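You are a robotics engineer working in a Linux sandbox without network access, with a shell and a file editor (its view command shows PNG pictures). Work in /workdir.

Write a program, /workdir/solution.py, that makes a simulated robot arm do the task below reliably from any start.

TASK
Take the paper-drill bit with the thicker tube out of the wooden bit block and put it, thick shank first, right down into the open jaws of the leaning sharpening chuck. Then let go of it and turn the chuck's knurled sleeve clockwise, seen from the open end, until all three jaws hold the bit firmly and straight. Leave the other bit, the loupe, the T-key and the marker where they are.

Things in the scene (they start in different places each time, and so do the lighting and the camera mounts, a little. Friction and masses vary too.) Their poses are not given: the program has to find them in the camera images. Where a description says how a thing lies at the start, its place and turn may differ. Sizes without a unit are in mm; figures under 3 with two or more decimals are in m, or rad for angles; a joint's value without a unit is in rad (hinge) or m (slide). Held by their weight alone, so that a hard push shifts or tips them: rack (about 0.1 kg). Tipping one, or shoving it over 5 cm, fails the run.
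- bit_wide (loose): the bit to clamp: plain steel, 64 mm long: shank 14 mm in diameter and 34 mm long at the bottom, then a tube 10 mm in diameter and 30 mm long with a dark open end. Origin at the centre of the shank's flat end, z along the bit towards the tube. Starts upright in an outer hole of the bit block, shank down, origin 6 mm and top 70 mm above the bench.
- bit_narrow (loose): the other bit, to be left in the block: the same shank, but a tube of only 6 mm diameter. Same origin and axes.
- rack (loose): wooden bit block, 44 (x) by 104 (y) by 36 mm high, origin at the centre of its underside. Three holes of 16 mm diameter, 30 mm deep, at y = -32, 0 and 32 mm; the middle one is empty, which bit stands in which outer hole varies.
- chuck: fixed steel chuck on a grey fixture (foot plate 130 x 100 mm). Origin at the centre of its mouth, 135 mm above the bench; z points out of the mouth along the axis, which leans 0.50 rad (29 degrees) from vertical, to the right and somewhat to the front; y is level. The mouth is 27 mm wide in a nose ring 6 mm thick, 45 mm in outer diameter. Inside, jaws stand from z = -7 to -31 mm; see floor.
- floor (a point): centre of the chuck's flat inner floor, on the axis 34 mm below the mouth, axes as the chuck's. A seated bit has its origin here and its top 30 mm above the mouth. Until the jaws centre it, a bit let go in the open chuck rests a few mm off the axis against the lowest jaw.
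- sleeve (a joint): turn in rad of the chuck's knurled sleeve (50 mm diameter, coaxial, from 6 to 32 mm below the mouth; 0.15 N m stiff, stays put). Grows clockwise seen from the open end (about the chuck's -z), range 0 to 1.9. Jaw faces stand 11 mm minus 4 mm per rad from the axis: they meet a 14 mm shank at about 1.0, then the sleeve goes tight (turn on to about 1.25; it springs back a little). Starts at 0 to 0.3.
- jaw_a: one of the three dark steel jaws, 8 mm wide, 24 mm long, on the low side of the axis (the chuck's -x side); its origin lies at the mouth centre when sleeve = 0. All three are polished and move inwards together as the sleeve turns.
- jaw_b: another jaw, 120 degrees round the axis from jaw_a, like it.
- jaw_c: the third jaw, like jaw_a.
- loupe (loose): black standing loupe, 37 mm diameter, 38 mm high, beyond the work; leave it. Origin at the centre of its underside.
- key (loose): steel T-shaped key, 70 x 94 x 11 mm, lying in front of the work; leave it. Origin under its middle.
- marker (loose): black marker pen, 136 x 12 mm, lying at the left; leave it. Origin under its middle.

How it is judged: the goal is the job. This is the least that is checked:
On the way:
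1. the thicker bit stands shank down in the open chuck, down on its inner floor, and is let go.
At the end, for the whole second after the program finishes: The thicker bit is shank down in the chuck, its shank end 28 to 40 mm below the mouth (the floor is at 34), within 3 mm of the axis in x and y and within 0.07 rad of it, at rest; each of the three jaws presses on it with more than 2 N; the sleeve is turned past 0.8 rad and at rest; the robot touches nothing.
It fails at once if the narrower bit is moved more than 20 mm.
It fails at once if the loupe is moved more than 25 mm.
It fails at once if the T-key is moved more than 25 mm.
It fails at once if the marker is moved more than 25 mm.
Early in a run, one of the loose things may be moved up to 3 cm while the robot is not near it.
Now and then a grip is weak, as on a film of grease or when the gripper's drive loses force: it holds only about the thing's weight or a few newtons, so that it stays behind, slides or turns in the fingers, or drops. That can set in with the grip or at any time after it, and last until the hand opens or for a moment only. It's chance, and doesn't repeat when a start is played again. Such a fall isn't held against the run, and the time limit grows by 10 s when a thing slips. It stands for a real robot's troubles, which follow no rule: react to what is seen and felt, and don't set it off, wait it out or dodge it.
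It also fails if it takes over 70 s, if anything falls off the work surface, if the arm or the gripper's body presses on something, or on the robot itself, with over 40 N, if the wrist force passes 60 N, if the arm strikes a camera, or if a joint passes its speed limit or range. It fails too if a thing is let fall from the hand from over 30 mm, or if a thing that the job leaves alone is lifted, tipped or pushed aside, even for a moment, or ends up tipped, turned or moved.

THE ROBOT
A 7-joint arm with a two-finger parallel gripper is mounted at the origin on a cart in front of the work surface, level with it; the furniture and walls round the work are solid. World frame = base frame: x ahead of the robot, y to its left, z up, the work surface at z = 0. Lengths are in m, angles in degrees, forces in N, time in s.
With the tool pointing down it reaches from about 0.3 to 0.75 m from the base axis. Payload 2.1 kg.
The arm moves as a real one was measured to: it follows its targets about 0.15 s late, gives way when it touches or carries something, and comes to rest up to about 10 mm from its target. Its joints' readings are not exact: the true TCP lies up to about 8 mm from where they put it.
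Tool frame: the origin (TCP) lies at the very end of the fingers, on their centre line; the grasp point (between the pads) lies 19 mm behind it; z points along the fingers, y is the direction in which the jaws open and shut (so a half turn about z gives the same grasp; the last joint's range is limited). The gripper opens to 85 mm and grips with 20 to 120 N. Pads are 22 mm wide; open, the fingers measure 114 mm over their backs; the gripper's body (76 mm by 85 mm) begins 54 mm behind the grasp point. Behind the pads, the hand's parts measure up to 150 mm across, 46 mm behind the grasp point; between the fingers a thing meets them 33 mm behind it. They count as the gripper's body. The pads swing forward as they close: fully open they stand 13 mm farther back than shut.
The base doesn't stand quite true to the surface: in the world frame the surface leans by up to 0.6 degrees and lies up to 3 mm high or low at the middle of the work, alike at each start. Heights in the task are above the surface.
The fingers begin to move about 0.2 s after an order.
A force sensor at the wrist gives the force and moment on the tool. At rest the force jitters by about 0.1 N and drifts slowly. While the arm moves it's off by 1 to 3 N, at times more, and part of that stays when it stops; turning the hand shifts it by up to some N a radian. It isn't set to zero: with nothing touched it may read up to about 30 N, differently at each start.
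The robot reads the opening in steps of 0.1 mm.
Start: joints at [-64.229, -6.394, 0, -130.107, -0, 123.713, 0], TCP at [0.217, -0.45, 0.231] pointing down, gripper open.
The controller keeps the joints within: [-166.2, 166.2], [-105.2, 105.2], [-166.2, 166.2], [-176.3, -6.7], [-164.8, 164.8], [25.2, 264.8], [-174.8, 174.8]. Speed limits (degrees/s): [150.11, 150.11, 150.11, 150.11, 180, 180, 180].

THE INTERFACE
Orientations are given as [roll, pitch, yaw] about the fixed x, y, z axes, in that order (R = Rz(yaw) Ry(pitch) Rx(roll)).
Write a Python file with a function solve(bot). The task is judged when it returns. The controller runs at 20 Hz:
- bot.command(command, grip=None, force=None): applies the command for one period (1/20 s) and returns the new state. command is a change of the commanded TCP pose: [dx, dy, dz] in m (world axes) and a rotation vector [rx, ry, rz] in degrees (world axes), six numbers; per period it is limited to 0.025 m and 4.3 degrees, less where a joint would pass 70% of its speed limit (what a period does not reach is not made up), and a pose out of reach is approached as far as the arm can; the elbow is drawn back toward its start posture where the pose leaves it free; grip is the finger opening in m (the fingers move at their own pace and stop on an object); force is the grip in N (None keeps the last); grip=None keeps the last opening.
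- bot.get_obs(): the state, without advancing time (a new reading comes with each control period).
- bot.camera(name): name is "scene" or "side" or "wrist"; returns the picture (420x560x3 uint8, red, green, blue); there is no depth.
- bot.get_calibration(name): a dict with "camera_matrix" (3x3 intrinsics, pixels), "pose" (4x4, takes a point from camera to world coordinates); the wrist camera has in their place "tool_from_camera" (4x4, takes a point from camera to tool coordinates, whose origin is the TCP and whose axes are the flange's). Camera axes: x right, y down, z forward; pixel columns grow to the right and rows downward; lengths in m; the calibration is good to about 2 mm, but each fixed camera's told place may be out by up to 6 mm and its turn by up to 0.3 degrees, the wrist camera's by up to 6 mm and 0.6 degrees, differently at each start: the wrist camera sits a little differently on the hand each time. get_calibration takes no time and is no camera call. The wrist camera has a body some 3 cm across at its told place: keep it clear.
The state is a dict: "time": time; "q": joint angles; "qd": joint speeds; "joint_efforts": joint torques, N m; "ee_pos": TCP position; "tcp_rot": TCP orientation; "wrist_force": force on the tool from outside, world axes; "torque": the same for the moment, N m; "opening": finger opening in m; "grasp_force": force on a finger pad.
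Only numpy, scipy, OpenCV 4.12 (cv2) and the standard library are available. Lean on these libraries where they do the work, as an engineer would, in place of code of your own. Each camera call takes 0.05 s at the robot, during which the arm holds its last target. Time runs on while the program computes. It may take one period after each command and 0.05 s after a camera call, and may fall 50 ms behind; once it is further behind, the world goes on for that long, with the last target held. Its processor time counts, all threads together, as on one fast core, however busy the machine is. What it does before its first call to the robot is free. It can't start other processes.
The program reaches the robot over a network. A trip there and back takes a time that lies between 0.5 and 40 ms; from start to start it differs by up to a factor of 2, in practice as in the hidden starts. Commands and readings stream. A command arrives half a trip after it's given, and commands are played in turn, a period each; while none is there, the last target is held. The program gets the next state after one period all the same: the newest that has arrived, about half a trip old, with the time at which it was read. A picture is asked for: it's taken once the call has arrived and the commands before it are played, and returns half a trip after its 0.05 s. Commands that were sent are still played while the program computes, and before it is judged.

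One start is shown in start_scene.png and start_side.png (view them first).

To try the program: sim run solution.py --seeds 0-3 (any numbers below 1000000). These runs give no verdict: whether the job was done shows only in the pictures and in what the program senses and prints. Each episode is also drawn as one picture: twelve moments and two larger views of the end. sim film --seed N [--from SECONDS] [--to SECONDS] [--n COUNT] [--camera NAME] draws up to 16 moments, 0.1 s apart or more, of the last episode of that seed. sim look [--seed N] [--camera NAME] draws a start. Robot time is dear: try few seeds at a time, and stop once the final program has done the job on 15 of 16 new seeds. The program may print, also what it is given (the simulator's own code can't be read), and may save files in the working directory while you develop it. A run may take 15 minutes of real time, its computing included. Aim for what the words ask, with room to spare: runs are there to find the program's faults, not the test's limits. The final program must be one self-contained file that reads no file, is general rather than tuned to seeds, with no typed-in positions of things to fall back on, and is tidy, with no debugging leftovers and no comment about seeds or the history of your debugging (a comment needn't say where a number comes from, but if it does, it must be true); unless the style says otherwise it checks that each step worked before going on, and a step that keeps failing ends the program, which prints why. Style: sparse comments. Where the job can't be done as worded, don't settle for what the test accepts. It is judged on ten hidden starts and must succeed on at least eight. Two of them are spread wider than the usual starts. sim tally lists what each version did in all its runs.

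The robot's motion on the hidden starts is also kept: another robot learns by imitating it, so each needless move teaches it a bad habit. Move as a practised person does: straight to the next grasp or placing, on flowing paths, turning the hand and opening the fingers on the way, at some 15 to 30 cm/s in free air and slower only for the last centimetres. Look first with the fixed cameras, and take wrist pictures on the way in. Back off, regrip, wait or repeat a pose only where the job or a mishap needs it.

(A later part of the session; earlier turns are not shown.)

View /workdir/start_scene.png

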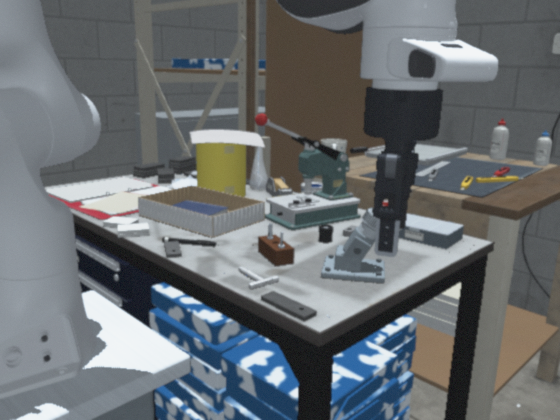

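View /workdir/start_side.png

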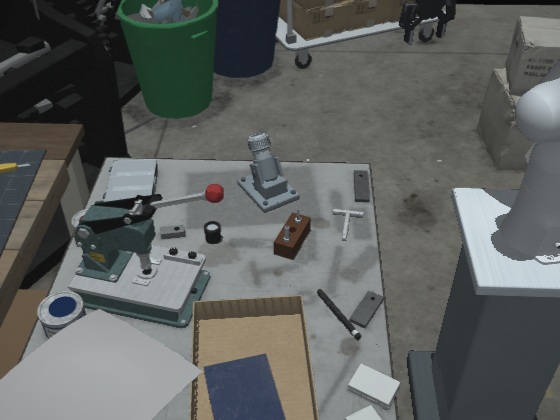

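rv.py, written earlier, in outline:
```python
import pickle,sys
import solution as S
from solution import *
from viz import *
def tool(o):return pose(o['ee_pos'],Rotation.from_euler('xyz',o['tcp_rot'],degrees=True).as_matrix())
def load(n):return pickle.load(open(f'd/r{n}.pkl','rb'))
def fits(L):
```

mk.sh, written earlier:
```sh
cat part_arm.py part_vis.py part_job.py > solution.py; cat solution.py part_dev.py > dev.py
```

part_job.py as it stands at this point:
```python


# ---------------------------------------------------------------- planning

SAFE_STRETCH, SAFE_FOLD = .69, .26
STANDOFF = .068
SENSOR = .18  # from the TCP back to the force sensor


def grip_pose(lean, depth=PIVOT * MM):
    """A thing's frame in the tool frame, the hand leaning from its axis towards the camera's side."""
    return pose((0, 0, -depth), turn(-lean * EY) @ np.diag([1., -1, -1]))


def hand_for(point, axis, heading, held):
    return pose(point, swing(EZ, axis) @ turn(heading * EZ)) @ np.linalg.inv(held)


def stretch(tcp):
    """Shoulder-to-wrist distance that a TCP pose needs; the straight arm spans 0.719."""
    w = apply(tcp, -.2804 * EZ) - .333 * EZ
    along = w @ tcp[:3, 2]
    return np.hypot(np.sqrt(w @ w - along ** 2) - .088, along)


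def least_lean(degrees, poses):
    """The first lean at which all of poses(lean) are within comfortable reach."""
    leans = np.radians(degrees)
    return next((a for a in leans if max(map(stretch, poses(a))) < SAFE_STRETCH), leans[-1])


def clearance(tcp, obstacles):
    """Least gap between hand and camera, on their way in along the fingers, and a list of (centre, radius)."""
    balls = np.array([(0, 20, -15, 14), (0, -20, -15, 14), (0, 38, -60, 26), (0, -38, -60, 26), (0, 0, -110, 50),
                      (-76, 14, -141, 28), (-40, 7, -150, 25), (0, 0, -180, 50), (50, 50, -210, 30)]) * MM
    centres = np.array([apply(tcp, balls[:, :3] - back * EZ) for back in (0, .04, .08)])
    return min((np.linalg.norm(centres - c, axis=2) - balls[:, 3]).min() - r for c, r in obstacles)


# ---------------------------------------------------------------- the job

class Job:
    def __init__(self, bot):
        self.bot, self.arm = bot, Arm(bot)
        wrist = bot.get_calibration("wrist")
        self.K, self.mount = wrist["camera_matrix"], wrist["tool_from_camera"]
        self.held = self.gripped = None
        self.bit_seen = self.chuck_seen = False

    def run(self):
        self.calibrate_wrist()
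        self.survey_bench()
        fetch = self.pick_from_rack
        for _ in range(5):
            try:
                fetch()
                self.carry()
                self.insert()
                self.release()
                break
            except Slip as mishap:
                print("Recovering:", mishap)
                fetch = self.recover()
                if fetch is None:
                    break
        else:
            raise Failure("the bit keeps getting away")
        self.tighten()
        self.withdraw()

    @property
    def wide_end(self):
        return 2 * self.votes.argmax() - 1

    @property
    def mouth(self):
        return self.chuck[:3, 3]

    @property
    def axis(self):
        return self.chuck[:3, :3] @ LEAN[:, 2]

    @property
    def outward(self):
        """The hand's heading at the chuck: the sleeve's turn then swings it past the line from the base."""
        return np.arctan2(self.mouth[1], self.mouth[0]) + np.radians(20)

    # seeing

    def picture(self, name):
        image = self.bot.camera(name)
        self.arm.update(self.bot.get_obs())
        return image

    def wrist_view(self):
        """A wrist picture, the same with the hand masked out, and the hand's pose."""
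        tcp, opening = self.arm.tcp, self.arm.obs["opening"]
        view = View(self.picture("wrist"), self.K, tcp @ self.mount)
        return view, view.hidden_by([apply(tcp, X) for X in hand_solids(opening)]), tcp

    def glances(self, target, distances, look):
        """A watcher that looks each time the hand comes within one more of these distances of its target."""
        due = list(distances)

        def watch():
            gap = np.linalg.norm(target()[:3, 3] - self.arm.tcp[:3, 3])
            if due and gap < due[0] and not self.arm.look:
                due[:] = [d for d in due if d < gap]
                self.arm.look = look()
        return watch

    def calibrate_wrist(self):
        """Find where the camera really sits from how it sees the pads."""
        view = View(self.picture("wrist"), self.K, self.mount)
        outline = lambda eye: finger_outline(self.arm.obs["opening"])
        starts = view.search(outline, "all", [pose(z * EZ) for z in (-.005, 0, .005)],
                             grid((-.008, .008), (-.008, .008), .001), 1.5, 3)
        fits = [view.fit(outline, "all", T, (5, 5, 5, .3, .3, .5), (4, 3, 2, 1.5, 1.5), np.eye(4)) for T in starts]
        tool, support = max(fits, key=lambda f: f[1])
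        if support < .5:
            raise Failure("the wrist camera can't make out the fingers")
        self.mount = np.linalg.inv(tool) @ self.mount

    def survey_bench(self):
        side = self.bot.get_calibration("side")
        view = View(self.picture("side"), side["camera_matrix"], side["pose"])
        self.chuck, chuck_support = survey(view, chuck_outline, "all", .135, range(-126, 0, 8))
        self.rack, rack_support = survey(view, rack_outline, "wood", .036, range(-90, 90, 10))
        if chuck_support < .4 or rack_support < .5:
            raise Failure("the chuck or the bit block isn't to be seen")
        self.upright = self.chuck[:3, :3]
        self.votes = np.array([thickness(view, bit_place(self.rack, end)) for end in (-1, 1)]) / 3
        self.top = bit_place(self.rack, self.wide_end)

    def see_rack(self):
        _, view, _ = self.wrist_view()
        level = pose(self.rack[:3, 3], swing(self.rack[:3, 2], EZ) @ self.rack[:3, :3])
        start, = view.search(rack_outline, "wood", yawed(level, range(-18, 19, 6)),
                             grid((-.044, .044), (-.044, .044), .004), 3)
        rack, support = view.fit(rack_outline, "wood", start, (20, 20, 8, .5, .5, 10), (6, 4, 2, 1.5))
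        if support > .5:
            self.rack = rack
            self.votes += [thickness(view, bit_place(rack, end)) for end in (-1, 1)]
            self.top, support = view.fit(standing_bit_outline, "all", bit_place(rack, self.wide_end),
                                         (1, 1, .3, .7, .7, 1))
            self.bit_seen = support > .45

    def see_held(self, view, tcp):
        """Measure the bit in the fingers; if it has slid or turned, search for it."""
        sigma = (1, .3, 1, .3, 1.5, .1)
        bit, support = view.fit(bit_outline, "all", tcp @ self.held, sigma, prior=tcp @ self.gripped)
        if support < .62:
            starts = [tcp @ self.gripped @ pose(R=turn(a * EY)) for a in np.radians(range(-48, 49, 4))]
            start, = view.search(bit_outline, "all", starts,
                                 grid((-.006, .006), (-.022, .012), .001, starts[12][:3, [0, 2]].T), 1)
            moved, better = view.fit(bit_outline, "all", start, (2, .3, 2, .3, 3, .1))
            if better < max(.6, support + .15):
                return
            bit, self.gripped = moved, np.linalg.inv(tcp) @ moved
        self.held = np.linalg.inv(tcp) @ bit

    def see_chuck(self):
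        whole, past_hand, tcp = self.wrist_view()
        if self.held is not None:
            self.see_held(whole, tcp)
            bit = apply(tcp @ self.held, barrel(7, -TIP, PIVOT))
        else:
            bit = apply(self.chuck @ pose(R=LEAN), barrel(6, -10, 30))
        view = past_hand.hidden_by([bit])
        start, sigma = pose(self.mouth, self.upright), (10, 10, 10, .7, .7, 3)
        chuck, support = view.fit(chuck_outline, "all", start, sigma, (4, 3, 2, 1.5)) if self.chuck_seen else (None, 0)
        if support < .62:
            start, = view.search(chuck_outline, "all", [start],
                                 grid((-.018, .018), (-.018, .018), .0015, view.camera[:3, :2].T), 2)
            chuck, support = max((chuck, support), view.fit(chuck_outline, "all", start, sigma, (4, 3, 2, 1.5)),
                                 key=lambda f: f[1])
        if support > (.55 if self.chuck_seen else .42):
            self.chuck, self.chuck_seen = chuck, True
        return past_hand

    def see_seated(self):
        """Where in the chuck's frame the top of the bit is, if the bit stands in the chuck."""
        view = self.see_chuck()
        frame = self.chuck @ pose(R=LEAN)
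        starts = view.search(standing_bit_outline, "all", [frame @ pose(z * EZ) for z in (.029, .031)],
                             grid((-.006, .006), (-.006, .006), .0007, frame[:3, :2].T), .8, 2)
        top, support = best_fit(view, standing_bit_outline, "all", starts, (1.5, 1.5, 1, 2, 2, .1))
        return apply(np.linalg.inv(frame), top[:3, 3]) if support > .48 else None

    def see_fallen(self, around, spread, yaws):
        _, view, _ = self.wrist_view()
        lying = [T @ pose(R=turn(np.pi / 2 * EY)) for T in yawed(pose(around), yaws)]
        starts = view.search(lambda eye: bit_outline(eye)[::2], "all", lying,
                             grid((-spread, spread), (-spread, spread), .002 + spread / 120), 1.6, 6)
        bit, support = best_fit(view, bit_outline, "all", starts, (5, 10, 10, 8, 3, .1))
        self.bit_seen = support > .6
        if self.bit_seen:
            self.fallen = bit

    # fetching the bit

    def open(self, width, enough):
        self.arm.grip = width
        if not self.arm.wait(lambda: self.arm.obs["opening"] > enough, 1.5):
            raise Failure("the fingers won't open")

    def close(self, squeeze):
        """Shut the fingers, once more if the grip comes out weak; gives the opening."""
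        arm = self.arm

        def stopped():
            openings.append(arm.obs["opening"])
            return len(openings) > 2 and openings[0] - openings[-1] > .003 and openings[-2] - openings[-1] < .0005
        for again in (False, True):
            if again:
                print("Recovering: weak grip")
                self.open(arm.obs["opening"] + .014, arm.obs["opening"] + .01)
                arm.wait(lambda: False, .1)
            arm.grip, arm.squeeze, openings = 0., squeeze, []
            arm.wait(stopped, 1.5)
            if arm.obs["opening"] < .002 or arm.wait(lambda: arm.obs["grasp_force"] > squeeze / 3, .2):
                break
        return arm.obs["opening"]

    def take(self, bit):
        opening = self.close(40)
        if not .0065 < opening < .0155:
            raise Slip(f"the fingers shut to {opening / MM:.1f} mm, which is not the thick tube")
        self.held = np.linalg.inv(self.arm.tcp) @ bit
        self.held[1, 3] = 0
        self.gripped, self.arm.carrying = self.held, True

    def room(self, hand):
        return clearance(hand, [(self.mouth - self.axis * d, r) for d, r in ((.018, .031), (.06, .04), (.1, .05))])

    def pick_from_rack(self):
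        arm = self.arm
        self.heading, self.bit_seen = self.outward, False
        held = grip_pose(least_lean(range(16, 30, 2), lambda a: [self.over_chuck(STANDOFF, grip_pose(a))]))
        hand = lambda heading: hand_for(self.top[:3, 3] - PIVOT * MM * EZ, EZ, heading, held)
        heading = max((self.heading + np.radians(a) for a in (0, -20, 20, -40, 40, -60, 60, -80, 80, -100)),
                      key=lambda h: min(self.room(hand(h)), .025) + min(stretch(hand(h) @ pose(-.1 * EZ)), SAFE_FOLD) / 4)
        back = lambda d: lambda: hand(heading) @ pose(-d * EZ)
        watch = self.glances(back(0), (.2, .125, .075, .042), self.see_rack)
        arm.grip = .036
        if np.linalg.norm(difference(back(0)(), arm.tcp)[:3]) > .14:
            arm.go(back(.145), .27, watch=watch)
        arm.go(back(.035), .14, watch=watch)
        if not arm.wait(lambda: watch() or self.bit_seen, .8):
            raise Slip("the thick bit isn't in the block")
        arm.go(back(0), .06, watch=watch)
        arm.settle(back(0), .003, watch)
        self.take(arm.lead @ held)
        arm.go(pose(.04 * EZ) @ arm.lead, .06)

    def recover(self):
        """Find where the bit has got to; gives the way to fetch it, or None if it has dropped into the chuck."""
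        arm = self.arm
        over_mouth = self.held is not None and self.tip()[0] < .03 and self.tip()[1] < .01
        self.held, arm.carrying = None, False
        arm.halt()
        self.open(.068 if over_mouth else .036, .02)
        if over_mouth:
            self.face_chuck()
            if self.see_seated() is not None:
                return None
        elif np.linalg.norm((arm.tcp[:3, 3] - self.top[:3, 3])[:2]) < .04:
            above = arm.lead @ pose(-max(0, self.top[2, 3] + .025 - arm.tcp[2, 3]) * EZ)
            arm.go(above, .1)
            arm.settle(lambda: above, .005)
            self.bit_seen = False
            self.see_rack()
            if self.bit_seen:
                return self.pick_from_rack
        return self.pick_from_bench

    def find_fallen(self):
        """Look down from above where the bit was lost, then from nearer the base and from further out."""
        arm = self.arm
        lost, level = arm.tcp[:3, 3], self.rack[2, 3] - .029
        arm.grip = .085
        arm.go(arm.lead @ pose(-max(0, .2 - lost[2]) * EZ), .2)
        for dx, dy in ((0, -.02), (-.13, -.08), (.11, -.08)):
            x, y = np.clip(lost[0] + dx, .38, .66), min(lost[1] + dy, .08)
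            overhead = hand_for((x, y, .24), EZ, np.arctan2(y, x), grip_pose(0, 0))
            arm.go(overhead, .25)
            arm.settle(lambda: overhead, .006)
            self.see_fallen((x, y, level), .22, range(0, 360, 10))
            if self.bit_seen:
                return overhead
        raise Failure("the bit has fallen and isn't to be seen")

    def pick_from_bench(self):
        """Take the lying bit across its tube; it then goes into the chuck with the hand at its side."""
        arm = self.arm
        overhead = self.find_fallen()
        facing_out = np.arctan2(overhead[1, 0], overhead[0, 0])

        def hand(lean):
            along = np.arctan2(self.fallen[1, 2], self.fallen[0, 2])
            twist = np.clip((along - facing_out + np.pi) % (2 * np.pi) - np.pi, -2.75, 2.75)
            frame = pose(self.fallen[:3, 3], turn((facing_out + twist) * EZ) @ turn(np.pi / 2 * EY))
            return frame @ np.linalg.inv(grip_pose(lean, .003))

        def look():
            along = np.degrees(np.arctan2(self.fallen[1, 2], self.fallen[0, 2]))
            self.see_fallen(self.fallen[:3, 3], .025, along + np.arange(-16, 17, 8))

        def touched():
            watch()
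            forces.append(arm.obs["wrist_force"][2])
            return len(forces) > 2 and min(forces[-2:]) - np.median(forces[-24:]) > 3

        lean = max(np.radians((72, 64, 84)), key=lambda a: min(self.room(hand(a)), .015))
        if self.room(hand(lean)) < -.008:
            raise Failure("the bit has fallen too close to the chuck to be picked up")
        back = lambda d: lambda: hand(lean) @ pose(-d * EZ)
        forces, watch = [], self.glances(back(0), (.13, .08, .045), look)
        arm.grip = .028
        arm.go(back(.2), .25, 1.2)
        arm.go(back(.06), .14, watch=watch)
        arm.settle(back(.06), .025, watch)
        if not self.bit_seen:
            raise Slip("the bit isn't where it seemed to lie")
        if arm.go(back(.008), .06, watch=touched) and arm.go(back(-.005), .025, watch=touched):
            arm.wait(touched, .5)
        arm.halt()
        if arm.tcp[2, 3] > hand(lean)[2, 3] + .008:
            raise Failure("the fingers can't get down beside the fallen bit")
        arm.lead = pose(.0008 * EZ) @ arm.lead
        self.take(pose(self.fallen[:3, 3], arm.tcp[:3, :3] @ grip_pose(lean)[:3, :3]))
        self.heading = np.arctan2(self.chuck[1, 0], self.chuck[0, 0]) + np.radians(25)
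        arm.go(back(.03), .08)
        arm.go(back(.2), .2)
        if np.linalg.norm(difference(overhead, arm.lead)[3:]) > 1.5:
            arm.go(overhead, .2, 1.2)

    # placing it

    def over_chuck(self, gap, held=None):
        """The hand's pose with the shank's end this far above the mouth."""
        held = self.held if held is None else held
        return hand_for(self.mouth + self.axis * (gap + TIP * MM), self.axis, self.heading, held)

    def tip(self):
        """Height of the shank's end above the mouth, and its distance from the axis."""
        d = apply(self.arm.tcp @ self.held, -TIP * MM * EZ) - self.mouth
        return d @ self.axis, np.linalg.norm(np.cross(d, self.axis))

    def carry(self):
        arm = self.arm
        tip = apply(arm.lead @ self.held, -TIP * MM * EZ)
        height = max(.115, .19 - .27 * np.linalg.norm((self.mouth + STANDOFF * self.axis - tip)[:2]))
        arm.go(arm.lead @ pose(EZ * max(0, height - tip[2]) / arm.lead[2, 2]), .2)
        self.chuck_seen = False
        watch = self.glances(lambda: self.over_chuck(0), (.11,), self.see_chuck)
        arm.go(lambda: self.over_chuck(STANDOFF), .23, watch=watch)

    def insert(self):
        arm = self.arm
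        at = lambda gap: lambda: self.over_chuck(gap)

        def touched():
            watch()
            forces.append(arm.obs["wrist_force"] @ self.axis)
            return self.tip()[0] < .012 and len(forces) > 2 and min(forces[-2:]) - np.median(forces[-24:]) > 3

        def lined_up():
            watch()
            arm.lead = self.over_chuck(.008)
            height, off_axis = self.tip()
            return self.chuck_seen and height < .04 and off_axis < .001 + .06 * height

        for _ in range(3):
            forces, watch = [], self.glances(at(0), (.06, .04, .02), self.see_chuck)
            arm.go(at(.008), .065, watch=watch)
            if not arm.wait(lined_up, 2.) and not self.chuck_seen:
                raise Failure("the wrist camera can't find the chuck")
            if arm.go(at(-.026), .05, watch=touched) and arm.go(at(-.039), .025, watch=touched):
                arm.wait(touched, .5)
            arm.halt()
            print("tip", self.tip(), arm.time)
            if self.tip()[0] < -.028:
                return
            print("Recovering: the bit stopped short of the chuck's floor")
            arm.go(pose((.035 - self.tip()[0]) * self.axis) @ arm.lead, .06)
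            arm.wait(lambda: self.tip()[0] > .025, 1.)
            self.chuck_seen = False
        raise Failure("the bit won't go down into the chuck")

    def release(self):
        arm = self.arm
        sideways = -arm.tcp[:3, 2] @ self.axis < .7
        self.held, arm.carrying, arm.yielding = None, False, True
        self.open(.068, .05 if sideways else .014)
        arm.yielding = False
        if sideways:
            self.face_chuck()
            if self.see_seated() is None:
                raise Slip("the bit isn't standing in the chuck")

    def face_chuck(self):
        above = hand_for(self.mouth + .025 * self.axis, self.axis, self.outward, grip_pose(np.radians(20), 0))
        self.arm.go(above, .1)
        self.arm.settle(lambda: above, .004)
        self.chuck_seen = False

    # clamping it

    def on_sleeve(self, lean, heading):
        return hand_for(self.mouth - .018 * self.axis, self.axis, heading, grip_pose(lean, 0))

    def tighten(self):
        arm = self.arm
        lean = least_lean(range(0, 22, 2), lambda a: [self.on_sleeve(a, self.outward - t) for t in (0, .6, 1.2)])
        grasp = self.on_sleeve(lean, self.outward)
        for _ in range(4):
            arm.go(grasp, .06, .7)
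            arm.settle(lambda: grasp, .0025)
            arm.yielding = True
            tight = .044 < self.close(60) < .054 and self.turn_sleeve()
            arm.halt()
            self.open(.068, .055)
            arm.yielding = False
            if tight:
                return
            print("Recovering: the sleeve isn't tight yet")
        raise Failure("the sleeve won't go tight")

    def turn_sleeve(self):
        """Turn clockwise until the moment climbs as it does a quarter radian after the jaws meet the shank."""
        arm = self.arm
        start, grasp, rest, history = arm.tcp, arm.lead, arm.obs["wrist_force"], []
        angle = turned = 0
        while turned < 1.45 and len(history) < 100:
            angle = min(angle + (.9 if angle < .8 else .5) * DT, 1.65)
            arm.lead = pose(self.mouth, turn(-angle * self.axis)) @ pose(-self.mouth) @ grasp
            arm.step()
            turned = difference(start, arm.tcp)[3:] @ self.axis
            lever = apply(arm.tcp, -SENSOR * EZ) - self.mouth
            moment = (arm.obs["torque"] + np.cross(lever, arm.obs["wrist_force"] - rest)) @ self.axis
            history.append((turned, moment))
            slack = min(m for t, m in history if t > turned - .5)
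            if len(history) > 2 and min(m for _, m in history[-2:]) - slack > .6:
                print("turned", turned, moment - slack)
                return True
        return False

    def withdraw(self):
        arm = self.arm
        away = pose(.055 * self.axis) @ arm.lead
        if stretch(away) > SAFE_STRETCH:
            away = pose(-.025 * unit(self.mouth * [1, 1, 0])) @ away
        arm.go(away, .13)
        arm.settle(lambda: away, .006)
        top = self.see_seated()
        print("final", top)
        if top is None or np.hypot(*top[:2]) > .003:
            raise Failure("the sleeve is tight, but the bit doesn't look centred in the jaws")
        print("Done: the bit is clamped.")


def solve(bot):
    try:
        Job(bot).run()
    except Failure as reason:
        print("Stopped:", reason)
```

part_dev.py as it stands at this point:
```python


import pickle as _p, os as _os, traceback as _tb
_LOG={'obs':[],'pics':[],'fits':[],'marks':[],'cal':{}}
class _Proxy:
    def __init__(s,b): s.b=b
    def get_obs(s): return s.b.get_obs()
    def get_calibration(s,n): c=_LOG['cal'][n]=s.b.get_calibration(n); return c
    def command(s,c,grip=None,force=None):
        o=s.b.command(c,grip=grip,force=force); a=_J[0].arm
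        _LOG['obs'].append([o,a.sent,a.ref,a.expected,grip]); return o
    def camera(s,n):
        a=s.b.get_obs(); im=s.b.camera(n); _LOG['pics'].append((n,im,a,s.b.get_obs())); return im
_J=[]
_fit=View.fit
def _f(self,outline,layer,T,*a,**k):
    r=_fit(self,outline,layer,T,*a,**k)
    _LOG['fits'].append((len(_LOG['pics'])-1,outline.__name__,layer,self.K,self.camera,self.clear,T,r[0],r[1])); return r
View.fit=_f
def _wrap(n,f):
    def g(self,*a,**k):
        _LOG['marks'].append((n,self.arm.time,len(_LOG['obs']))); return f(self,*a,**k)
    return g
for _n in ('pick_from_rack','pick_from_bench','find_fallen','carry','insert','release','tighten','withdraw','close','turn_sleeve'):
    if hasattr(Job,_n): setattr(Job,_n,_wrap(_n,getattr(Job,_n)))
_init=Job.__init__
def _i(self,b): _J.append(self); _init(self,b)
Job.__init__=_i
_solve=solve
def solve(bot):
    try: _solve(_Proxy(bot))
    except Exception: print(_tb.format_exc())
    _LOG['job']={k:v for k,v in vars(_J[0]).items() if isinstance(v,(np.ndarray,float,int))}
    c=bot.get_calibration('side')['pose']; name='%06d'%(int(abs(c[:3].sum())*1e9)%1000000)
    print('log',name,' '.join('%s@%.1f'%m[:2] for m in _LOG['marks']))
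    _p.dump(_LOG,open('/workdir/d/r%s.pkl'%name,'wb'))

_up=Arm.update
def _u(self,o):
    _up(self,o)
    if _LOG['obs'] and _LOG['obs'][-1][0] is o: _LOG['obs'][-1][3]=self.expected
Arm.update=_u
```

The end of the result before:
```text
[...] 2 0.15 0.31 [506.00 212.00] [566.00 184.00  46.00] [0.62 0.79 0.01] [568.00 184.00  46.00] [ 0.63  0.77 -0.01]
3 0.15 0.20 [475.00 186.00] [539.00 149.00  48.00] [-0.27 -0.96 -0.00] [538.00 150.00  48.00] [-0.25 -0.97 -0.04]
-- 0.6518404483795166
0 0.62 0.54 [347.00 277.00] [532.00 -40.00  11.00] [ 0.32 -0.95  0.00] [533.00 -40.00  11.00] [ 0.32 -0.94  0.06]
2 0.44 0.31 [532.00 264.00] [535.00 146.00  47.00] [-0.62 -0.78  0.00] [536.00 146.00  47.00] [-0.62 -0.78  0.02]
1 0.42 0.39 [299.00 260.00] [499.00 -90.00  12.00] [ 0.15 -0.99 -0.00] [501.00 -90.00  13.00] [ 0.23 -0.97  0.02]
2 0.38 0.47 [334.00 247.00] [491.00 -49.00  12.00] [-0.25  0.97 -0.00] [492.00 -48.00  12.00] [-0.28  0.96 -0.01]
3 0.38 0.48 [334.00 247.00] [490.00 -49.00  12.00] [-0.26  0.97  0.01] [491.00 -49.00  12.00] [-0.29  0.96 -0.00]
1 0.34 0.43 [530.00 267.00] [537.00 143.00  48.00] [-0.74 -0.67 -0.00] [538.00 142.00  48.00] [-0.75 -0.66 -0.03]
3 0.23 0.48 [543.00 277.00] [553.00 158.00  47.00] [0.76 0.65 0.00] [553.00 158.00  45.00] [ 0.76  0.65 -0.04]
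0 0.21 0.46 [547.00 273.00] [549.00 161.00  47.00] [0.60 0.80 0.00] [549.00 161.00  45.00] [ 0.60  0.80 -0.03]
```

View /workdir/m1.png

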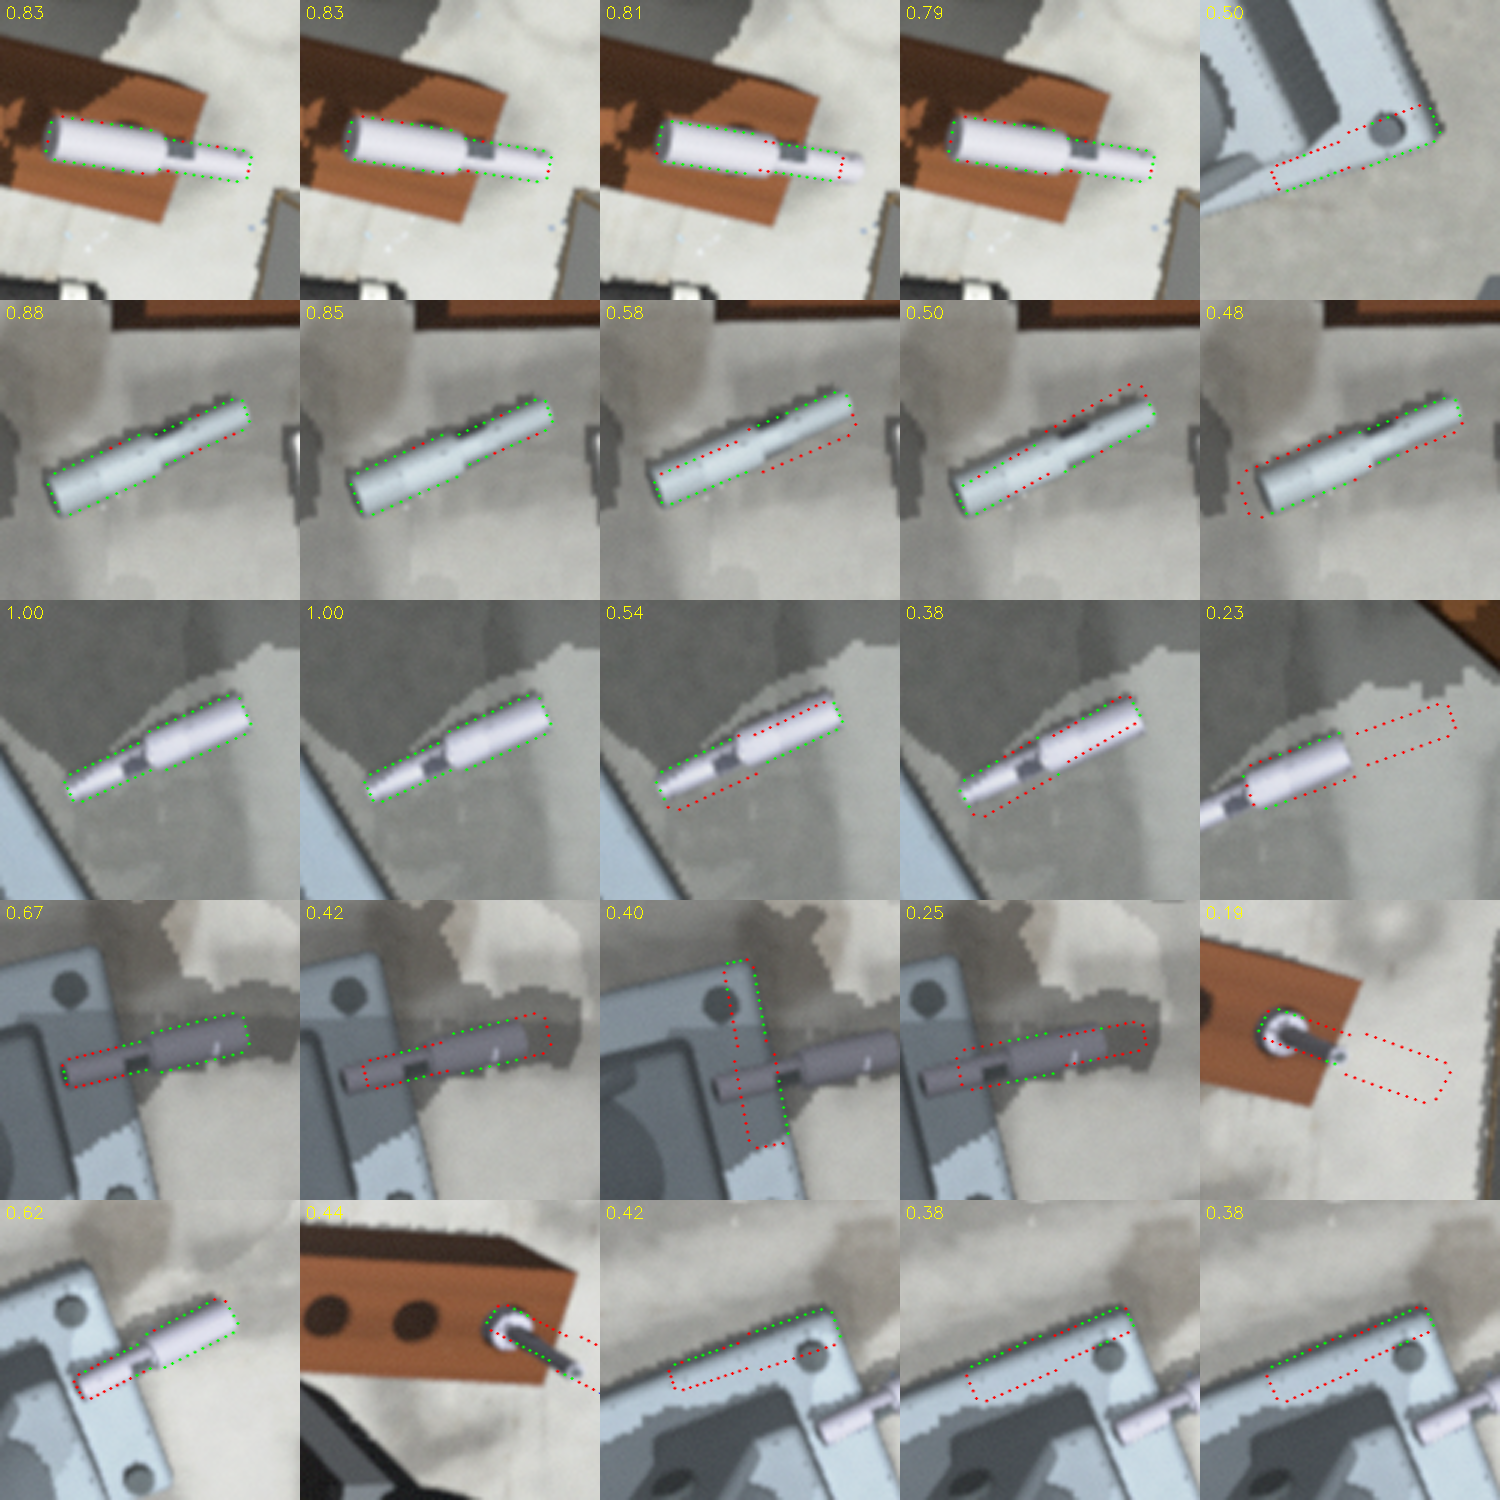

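```bash
cd /workdir && python3 - <<'E'
s=open('part_job.py').read()
def R(a,b,n=1):
    global s
    assert s.count(a)>=1,a
    s=s.replace(a,b)
def between(a,b,new):
    global s
    i=s.index(a);j=s.index(b,i);s=s[:i]+new+s[j:]
R('''        _, view, _ = self.wrist_view()
        level =''','''        _, view, _ = self.wrist_view()
        yield
        level =''')
R('''(6, 4, 2, 1.5))
        if support > .5:
''','''(6, 4, 2, 1.5))
        if support > .5:
            yield
''')
between('    def see_held','    # fetching','''    def see_held(self, view, tcp):
        """Measure the bit in the fingers; if it has slid or turned, search for it."""
        sigma = (1, .3, 1, .3, 1.5, .1)
        bit, support = view.fit(bit_outline, "all", tcp @ self.held, sigma, prior=tcp @ self.gripped)
        if support < .62:
            yield
            starts = [tcp @ self.gripped @ pose(R=turn(a * EY)) for a in np.radians(range(-48, 49, 6))]
            start, = view.search(bit_outline, "all", starts,
                                 grid((-.006, .006), (-.022, .012), .0012, starts[8][:3, [0, 2]].T), 1.3)
            yield
            moved, better = view.fit(bit_outline, "all", start, (2, .3, 2, .3, 3, .1))
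            if better < max(.6, support + .15):
                return
            bit, self.gripped = moved, np.linalg.inv(tcp) @ moved
        self.held = np.linalg.inv(tcp) @ bit

    def see_chuck(self):
        whole, past_hand, tcp = self.wrist_view()
        if self.held is not None:
            yield from self.see_held(whole, tcp)
            bit = apply(tcp @ self.held, barrel(7, -TIP, PIVOT))
        else:
            bit = apply(self.chuck @ pose(R=LEAN), barrel(6, -10, 30))
        yield
        view = past_hand.hidden_by([bit])
        start, sigma = pose(self.mouth, self.upright), (10, 10, 10, .7, .7, 3)
        chuck, support = view.fit(chuck_outline, "all", start, sigma, (4, 3, 2, 1.5)) if self.chuck_seen else (None, 0)
        if support < .62:
            start, = view.search(chuck_outline, "all", [start],
                                 grid((-.018, .018), (-.018, .018), .0015, view.camera[:3, :2].T), 2)
            yield
            chuck, support = max((chuck, support), view.fit(chuck_outline, "all", start, sigma, (4, 3, 2, 1.5)),
                                 key=lambda f: f[1])
        if support > (.55 if self.chuck_seen else .42):
            self.chuck, self.chuck_seen = chuck, True
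        return past_hand

    def see_seated(self):
        """Find how far off the axis the top of the bit is, if the bit stands in the chuck."""
        view = yield from self.see_chuck()
        yield
        frame = self.chuck @ pose(R=LEAN)
        starts = view.search(standing_bit_outline, "all", [frame @ pose(z * EZ) for z in (.029, .031)],
                             grid((-.006, .006), (-.006, .006), .0007, frame[:3, :2].T), .8, 2)
        top, support = best_fit(view, standing_bit_outline, "all", starts, (1.5, 1.5, 1, 2, 2, .1))
        self.bit_seen, self.off_centre = support > .48, np.hypot(*apply(np.linalg.inv(frame), top[:3, 3])[:2])

    def see_fallen(self, areas, yaws):
        """Look for the lying bit in level squares (centre, half width); its steel is bluer than the bench."""
        _, view, _ = self.wrist_view()
        view = view.hidden_by([apply(self.chuck @ pose(R=LEAN), barrel(30, -90, 0))])
        fits = []
        for centre, half in areas:
            yield
            lying = [T @ pose(R=turn(np.pi / 2 * EY)) for T in yawed(pose(centre), yaws)]
            shifts = grid((-half, half), (-half, half), .002 + half / 110)
            for start in view.search(lying_bit_outline, "steel", lying, shifts, 2, len(yaws) // 6 + 1):
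                bit, support = view.fit(lying_bit_outline, "steel", start, (5, 10, 10, 8, 3, .1), (4, 3, 2, 2))
                if support > .58 and (self.on_block(bit) or bit[2, 3] < self.rack[2, 3] - .01):
                    fits.append((support + .2 * self.on_block(bit), bit))
        self.bit_seen = bool(fits)
        if fits:
            self.fallen = max(fits, key=lambda f: f[0])[1]

    def on_block(self, bit):
        x, y, z = apply(np.linalg.inv(self.rack) @ bit, -.032 * EZ)
        return abs(x) < .024 and abs(y) < .054 and z > -.005

''')
between('    def room(','    def pick_from_rack','''    def fixture(self):
        """Balls (centre, radius) that cover the chuck and its stand."""
        balls = [(self.mouth - self.axis * d, r) for d, r in ((.018, .03), (.05, .027), (.08, .037))]
        return balls + [(apply(self.chuck, np.array([x, y, -.113])), .018)
                        for x in (-.074, -.046) for y in (-.02, 0, .02)]

''')
R("min(self.room(hand(h)), .025) + min(stretch(hand(h) @ pose(-.1 * EZ)), SAFE_FOLD) / 4)","""min(clearance(hand(h), self.fixture()), .033)
                      + min(stretch(hand(h) @ pose(-.1 * EZ)), SAFE_FOLD) / 4)""")
R("[(0, 20, -15, 14), (0, -20, -15, 14), (0, 38, -60, 26), (0, -38, -60, 26), (0, 0, -110, 50),\n                      (-76","[(0, 17, -9, 9), (0, -17, -9, 9), (0, 22, -32, 13), (0, -22, -32, 13),\n                      (0, 38, -65, 25), (0, -38, -65, 25), (0, 0, -110, 50),\n                      (-76")
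between('''        self.take(arm.lead @ held)''','    def find_fallen','''        grasp = arm.lead
        for _ in range(3):
            self.take(grasp @ held)
            if arm.go(pose(.04 * EZ) @ grasp, .06, watch=lambda: arm.obs["grasp_force"] < BIT_GRIP / 2):
                return
            print("Recovering: the grip went weak with the bit still in its hole")
            arm.carrying = False
            arm.halt()
            arm.go(grasp, .05)
            self.open(.026, .02)
            arm.settle(lambda: grasp, .002)
        raise Failure("the grip on the bit keeps going weak")

    def recover(self):
        """Find where the bit has got to; gives the way to fetch it, or None if it has dropped into the chuck."""
        arm = self.arm
        over_mouth = self.held is not None and self.tip()[0] < .03 and self.tip()[1] < .01
        over_hole = np.linalg.norm((arm.tcp[:3, 3] - self.top[:3, 3])[:2]) < .04
        self.held, self.bit_seen, arm.carrying, arm.look = None, False, False, None
        if over_mouth:
            arm.halt()
            self.open(.068, .05)
            if self.stands_in_chuck():
                return None
        elif over_hole:
            self.open(.036, .02)
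            above = arm.lead @ pose(-max(0, self.top[2, 3] + .025 - arm.lead[2, 3]) * EZ)
            arm.go(above, .1)
            arm.settle(lambda: above, .005)
            arm.see(self.see_rack())
            if self.bit_seen:
                return self.pick_from_rack
        return self.pick_fallen

''')
R("self.close(40)","self.close(BIT_GRIP)");R("self.close(60)","self.close(SLEEVE_GRIP)")
R("STANDOFF = .068\n","STANDOFF = .068\nBIT_GRIP, SLEEVE_GRIP = 40, 60\n")
R("def pick_from_bench","def pick_fallen")
R("        arm.go(arm.lead @ pose(-max(0, .2 - lost[2]) * EZ), .2)","        arm.go(arm.lead @ pose(-max(0, .2 - arm.lead[2, 3]) * EZ), .2)")
R("            self.see_fallen((x, y, level), .22, range(0, 360, 10))","            arm.see(self.see_fallen([((x, y, level), .22), (self.rack[:3, 3] + .007 * EZ, .07)], range(0, 360, 10)))")
R("            self.see_fallen(self.fallen[:3, 3], .025, along + np.arange(-16, 17, 8))","            return self.see_fallen([(self.fallen[:3, 3], .025)], along + np.arange(-16, 17, 8))")
between("        lean = max(np.radians((72","        back = lambda d: lambda: hand(lean)",'''        narrow = bit_place(self.rack, -self.wide_end)[:3, 3]
        obstacles = self.fixture() + [(narrow - z * EZ, .007) for z in (0, .014, .028)]
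        if not self.on_block(self.fallen):
            obstacles += [(apply(self.rack, X), .012) for X in grid((-.01, .01), (-.04, .04), .02) - .012 * EZ]
        room = {a: clearance(hand(a), obstacles) for a in np.radians((72, 84, 62, 96))}
        lean = max(room, key=lambda a: min(room[a], .008))
        if room[lean] < -.004:
            raise Failure("the bit has fallen too close to the chuck or the block to be picked up")
''')
R('''            print("tip", self.tip(), arm.time)
''','')
between("        if sideways:\n            self.face_chuck()","    # clamping",'''        if sideways and not self.stands_in_chuck():
            raise Slip("the bit isn't standing in the chuck")

    def stands_in_chuck(self):
        arm = self.arm
        above = hand_for(self.mouth + .025 * self.axis, self.axis, self.outward, grip_pose(np.radians(20), 0))
        arm.go(above, .1)
        arm.settle(lambda: above, .004)
        self.chuck_seen = False
        arm.see(self.see_seated())
        return self.bit_seen

''')
R('''                print("turned", turned, moment - slack)
''','')
R("while turned < 1.45 and len(history) < 100:",'while turned < 1.45 and len(history) < 100 and arm.obs["grasp_force"] > SLEEVE_GRIP / 4:')
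R('''        top = self.see_seated()
        print("final", top)
        if top is None or np.hypot(*top[:2]) > .003:''','''        arm.see(self.see_seated())
        if not self.bit_seen or self.off_centre > .003:''')
R("self.held = self.gripped = None\n","self.held = self.gripped = self.fallen = self.off_centre = None\n")
open('part_job.py','w').write(s)
s=open('part_dev.py').read()
s=s.replace("'pick_from_bench'","'pick_fallen'").replace("    print('log',name,","    print('off',_J[0].off_centre,'log',name,")
s+='''
_ts=Job.turn_sleeve
def _t(self):
    T=self.arm.tcp; r=_ts(self); print('turned %.2f'%(difference(T,self.arm.tcp)[3:]@self.axis),r); return r
Job.turn_sleeve=_t
_rl=Job.release
def _r(self):
    print('tip %.1f %.1f'%tuple(np.array(self.tip())*1e3)); _rl(self)
Job.release=_r
'''
open('part_dev.py','w').write(s)
E
sh mk.sh; cat > t13.py <<'E'
from rv import *
G=pickle.load(open('d/G.pkl','rb'))
for k in G:
  r=[]
  for end in(-1,1):
    j=Job.__new__(Job);j.chuck,j.rack=G[k];j.top=bit_place(j.rack,end);j.heading=j.outward
    held = grip_pose(least_lean(range(16, 30, 2), lambda a: [j.over_chuck(STANDOFF, grip_pose(a))]))
    hand = lambda heading: hand_for(j.top[:3, 3] - PIVOT * MM * EZ, EZ, heading, held)
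    old=lambda h:clearance(h,[(j.mouth - j.axis * d, r) for d, r in ((.018, .031), (.06, .04), (.1, .05))])
    A=(0, -20, 20, -40, 40, -60, 60, -80, 80, -100)
    a=max(A,key=lambda a:min(old(hand(j.heading+np.radians(a))),.025)+min(stretch(hand(j.heading+np.radians(a)) @ pose(-.1 * EZ)), SAFE_FOLD) / 4)
    b=max(A,key=lambda a:min(clearance(hand(j.heading+np.radians(a)),j.fixture()),.033)+min(stretch(hand(j.heading+np.radians(a)) @ pose(-.1 * EZ)), SAFE_FOLD) / 4)
    r+=[a,b,round(clearance(hand(j.heading+np.radians(b)),j.fixture())*1e3)]
  if any(r[i] for i in(0,1,3,4)):print(k,r)
E
python3 t13.py; sed -n '/def find_fallen/,/# placing/p' part_job.py
```

```text
15 [-20, -20, 134, 0, 0, 156]
19 [-80, -80, 42, 0, 0, 64]
39 [0, 0, 125, -20, -20, 187]
58 [60, 60, 36, 60, 80, 37]
    def find_fallen(self):
        """Look down from above where the bit was lost, then from nearer the base and from further out."""
        arm = self.arm
        lost, level = arm.tcp[:3, 3], self.rack[2, 3] - .029
        arm.grip = .085
        arm.go(arm.lead @ pose(-max(0, .2 - arm.lead[2, 3]) * EZ), .2)
        for dx, dy in ((0, -.02), (-.13, -.08), (.11, -.08)):
            x, y = np.clip(lost[0] + dx, .38, .66), min(lost[1] + dy, .08)
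            overhead = hand_for((x, y, .24), EZ, np.arctan2(y, x), grip_pose(0, 0))
            arm.go(overhead, .25)
            arm.settle(lambda: overhead, .006)
            arm.see(self.see_fallen([((x, y, level), .22), (self.rack[:3, 3] + .007 * EZ, .07)], range(0, 360, 10)))
            if self.bit_seen:
                return overhead
        raise Failure("the bit has fallen and isn't to be seen")

    def pick_fallen(self):
        """Take the lying bit across its tube; it then goes into the chuck with the hand at its side."""
        arm = self.arm
        overhead = self.find_fallen()
        facing_out = np.arctan2(overhead[1, 0], overhead[0, 0])

        def hand(lean):
            along = np.arctan2(self.fallen[1, 2], self.fallen[0, 2])
            twist = np.clip((along - facing_out + np.pi) % (2 * np.pi) - np.pi, -2.75, 2.75)
            frame = pose(self.fallen[:3, 3], turn((facing_out + twist) * EZ) @ turn(np.pi / 2 * EY))
            return frame @ np.linalg.inv(grip_pose(lean, .003))

        def look():
            along = np.degrees(np.arctan2(self.fallen[1, 2], self.fallen[0, 2]))
            return self.see_fallen([(self.fallen[:3, 3], .025)], along + np.arange(-16, 17, 8))

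        def touched():
            watch()
            forces.append(arm.obs["wrist_force"][2])
            return len(forces) > 2 and min(forces[-2:]) - np.median(forces[-24:]) > 3

        narrow = bit_place(self.rack, -self.wide_end)[:3, 3]
        obstacles = self.fixture() + [(narrow - z * EZ, .007) for z in (0, .014, .028)]
        if not self.on_block(self.fallen):
            obstacles += [(apply(self.rack, X), .012) for X in grid((-.01, .01), (-.04, .04), .02) - .012 * EZ]
        room = {a: clearance(hand(a), obstacles) for a in np.radians((72, 84, 62, 96))}
        lean = max(room, key=lambda a: min(room[a], .008))
        if room[lean] < -.004:
            raise Failure("the bit has fallen too close to the chuck or the block to be picked up")
        back = lambda d: lambda: hand(lean) @ pose(-d * EZ)
        forces, watch = [], self.glances(back(0), (.13, .08, .045), look)
        arm.grip = .028
        arm.go(back(.2), .25, 1.2)
        arm.go(back(.06), .14, watch=watch)
        arm.settle(back(.06), .025, watch)
        if not self.bit_seen:
            raise Slip("the bit isn't where it seemed to lie")
        if arm.go(back(.008), .06, watch=touched) and arm.go(back(-.005), .025, watch=touched):
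            arm.wait(touched, .5)
        arm.halt()
        if arm.tcp[2, 3] > hand(lean)[2, 3] + .008:
            raise Failure("the fingers can't get down beside the fallen bit")
        arm.lead = pose(.0008 * EZ) @ arm.lead
        self.take(pose(self.fallen[:3, 3], arm.tcp[:3, :3] @ grip_pose(lean)[:3, :3]))
        self.heading = np.arctan2(self.chuck[1, 0], self.chuck[0, 0]) + np.radians(25)
        arm.go(back(.03), .08)
        arm.go(back(.2), .2)
        if np.linalg.norm(difference(overhead, arm.lead)[3:]) > 1.5:
            arm.go(overhead, .2, 1.2)

    # placing it
```

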